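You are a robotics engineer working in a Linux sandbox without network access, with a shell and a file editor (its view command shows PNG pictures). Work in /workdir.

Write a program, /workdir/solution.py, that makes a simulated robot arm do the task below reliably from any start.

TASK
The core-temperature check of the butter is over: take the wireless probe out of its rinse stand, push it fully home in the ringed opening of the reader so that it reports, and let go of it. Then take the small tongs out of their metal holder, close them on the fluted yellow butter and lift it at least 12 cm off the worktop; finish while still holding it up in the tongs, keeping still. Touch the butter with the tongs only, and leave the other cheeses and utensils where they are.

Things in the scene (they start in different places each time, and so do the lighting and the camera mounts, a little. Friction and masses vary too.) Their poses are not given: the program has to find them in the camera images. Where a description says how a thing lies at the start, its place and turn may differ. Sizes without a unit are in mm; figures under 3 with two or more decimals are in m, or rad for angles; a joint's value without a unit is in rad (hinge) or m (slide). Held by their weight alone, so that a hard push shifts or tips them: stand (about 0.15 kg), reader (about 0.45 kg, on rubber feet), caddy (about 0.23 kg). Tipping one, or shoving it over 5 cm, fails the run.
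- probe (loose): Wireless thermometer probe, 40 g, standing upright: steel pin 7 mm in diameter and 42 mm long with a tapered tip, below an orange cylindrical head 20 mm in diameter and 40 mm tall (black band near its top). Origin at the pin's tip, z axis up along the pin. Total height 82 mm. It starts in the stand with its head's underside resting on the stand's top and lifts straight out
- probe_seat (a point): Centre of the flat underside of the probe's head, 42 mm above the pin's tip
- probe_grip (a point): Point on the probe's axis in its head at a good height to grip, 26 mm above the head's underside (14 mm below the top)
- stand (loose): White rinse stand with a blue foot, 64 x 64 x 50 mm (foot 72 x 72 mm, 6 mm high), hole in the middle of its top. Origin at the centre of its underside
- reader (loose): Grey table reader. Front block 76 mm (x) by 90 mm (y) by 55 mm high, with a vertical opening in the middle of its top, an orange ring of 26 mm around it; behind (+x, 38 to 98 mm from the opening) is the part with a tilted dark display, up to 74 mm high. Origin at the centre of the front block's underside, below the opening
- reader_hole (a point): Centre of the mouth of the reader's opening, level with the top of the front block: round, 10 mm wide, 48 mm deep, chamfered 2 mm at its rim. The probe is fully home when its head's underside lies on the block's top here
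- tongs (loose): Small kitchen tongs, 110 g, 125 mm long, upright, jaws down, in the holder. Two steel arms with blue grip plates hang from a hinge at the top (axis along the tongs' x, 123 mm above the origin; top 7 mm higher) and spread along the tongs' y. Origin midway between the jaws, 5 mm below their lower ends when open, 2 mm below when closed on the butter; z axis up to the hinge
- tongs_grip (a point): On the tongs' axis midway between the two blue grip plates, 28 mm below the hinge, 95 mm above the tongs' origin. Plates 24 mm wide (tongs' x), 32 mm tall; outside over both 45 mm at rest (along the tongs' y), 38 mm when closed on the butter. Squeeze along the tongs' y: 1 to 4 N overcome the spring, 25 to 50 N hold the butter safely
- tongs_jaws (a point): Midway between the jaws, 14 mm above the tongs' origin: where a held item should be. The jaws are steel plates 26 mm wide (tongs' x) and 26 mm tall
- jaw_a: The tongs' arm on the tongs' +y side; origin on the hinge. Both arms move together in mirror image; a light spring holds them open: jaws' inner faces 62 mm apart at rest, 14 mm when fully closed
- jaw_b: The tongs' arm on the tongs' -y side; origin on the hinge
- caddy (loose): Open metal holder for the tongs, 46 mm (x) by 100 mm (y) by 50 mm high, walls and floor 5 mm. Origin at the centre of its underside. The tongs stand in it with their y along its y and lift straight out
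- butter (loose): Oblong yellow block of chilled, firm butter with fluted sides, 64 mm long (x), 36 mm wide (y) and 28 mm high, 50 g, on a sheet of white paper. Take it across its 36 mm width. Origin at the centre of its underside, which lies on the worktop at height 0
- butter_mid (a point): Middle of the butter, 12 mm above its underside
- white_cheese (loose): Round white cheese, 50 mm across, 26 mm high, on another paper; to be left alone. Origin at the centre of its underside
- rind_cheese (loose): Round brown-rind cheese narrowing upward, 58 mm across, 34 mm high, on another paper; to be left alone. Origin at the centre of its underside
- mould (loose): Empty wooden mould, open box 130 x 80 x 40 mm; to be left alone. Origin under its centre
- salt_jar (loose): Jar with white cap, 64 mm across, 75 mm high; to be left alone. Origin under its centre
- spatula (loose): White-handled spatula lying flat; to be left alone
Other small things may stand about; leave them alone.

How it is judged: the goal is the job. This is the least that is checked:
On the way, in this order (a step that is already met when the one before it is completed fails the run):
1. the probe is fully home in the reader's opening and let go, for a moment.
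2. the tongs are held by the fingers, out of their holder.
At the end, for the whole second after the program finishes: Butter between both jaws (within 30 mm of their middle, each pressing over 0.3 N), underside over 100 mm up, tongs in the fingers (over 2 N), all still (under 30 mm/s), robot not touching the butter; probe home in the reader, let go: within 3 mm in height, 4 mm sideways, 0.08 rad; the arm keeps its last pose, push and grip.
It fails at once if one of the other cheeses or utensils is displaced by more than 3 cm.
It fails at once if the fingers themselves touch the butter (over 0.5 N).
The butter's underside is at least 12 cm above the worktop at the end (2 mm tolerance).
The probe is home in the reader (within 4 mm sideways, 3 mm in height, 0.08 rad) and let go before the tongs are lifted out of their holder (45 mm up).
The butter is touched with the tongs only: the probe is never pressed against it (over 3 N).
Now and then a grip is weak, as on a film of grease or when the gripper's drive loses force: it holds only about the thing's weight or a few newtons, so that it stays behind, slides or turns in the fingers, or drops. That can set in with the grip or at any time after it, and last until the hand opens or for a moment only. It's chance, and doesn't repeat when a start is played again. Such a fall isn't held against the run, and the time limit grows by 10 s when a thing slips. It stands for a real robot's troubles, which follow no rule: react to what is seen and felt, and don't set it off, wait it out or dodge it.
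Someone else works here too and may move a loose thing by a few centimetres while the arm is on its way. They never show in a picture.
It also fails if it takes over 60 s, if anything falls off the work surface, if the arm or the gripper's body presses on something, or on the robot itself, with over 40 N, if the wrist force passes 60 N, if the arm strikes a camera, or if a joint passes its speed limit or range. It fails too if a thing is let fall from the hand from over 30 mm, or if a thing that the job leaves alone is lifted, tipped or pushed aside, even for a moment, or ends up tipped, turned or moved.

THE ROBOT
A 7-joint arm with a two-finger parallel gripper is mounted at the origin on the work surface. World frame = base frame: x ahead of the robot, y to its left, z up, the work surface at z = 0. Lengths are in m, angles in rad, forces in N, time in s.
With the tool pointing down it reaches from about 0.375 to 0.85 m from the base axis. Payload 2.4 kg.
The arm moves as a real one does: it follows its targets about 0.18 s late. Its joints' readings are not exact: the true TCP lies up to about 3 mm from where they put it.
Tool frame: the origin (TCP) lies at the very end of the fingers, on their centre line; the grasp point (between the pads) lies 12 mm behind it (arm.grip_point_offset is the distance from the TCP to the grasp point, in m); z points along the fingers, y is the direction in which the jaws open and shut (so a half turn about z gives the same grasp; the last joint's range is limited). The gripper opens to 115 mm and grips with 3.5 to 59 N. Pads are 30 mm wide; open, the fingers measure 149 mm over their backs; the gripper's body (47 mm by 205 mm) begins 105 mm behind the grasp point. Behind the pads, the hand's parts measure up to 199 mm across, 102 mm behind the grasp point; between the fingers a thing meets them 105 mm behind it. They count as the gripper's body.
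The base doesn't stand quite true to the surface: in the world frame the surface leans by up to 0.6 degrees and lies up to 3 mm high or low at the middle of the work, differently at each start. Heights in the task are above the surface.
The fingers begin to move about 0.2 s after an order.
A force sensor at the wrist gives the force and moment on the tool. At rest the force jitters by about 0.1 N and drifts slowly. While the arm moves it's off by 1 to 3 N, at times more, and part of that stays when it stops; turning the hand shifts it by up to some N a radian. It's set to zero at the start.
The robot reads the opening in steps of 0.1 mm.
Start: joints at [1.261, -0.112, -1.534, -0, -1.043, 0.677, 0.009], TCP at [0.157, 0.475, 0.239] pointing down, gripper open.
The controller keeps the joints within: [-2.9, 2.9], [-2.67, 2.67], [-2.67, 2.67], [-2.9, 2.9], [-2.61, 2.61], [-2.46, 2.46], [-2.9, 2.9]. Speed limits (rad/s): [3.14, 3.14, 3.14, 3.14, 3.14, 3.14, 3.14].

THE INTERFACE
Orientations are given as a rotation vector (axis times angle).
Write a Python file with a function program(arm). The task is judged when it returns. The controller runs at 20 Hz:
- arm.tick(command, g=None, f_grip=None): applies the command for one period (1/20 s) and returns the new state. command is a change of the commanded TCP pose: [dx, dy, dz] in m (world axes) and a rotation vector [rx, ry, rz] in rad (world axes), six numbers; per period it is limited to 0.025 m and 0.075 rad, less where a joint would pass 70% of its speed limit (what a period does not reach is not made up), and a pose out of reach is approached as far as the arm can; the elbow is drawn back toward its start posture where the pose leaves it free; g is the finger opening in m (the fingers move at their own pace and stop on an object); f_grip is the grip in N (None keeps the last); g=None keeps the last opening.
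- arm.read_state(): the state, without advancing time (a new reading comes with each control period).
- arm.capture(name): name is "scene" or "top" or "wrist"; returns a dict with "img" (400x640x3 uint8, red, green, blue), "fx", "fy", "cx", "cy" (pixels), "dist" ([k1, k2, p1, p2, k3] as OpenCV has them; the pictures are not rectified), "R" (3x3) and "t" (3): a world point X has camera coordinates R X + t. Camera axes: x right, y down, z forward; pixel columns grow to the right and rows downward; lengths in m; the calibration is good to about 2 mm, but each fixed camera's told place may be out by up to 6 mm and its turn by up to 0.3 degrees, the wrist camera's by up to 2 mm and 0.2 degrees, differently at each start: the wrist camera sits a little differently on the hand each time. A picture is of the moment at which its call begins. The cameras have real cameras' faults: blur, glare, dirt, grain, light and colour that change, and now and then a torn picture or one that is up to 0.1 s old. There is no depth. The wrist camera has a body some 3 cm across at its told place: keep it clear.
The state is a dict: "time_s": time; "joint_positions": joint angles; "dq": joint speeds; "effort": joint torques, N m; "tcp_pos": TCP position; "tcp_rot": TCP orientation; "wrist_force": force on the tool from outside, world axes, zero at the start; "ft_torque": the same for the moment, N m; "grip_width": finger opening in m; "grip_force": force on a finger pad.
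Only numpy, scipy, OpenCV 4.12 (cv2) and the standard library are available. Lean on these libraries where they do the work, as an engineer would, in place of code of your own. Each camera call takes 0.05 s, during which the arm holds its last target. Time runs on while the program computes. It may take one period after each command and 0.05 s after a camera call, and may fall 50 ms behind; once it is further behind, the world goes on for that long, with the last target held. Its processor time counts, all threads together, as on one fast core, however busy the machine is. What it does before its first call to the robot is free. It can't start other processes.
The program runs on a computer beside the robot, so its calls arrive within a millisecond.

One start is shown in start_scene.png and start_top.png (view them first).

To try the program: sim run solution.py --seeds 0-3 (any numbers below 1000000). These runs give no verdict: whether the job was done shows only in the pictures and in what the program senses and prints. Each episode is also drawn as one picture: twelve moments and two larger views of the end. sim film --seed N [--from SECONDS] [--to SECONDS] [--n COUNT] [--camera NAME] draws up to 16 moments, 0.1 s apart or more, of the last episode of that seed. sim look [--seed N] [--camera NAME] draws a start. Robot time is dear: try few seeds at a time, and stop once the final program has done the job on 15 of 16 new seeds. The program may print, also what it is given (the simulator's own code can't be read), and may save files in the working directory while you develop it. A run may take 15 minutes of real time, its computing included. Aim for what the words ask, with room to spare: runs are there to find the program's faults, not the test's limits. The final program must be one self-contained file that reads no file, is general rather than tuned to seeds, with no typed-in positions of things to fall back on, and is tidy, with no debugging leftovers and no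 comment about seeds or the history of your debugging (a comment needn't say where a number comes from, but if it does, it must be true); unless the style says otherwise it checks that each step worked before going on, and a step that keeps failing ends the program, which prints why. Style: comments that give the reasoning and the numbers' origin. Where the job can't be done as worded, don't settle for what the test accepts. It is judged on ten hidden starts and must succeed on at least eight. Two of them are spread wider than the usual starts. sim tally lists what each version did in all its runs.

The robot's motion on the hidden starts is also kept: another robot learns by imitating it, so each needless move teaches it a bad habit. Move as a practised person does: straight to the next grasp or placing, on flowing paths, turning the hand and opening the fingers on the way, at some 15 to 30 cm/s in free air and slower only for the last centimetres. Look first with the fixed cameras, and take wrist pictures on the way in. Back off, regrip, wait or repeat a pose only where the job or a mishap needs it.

View /workdir/start_scene.png

View /workdir/start_top.png

```bash
cd /workdir; ls -la; sim --help; sim run --help; sim look --help; sim film --help; nproc; python3 -V
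```

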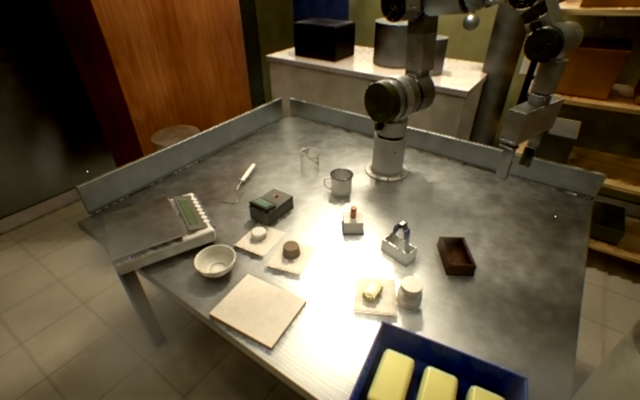

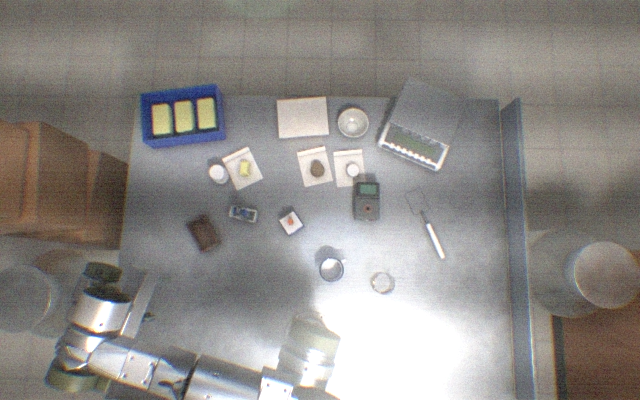

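```text
total 752
drwxr-xr-x  3 agent agent   4096 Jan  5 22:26 .
drwxr-xr-x 23 root  root    4096 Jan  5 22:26 ..
drwxr-xr-x  2 agent agent   4096 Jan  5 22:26 pics
-rw-r--r--  1 agent agent 302501 Jan  1  1970 start_scene.png
-rw-r--r--  1 agent agent 451780 Jan  1  1970 start_top.png
usage: sim [-h] {run,look,film,tally} ...

positional arguments:
  {run,look,film,tally}

options:
  -h, --help            show this help message and exit
usage: sim run [-h] [--seeds SEEDS] [--film] program

positional arguments:
  program

options:
  -h, --help     show this help message and exit
  --seeds SEEDS
  --film
usage: sim look [-h] [--seed SEED] [--camera CAMERA]

options:
  -h, --help       show this help message and exit
  --seed SEED
  --camera CAMERA
usage: sim film [-h] [--seed SEED] [--from START] [--to STOP] [--n N]
                [--camera CAMERA]

options:
  -h, --help       show this help message and exit
  --seed SEED
  --from START
  --to STOP
  --n N
  --camera CAMERA
4
Python 3.13.15
```

```bash
cd /workdir; for s in 0 1 2 3; do sim look --seed $s; done; sim look --seed 1 --camera wrist; ls pics; sim tally
```

```text
picture: /workdir/pics/look_1.png
picture: /workdir/pics/look_2.png
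picture: /workdir/pics/look_3.png
picture: /workdir/pics/look_4.png
picture: /workdir/pics/look_5.png
look_1.png
look_2.png
look_3.png
look_4.png
look_5.png
no runs yet
```

View /workdir/pics/look_1.png

View /workdir/pics/look_2.png

View /workdir/pics/look_5.png

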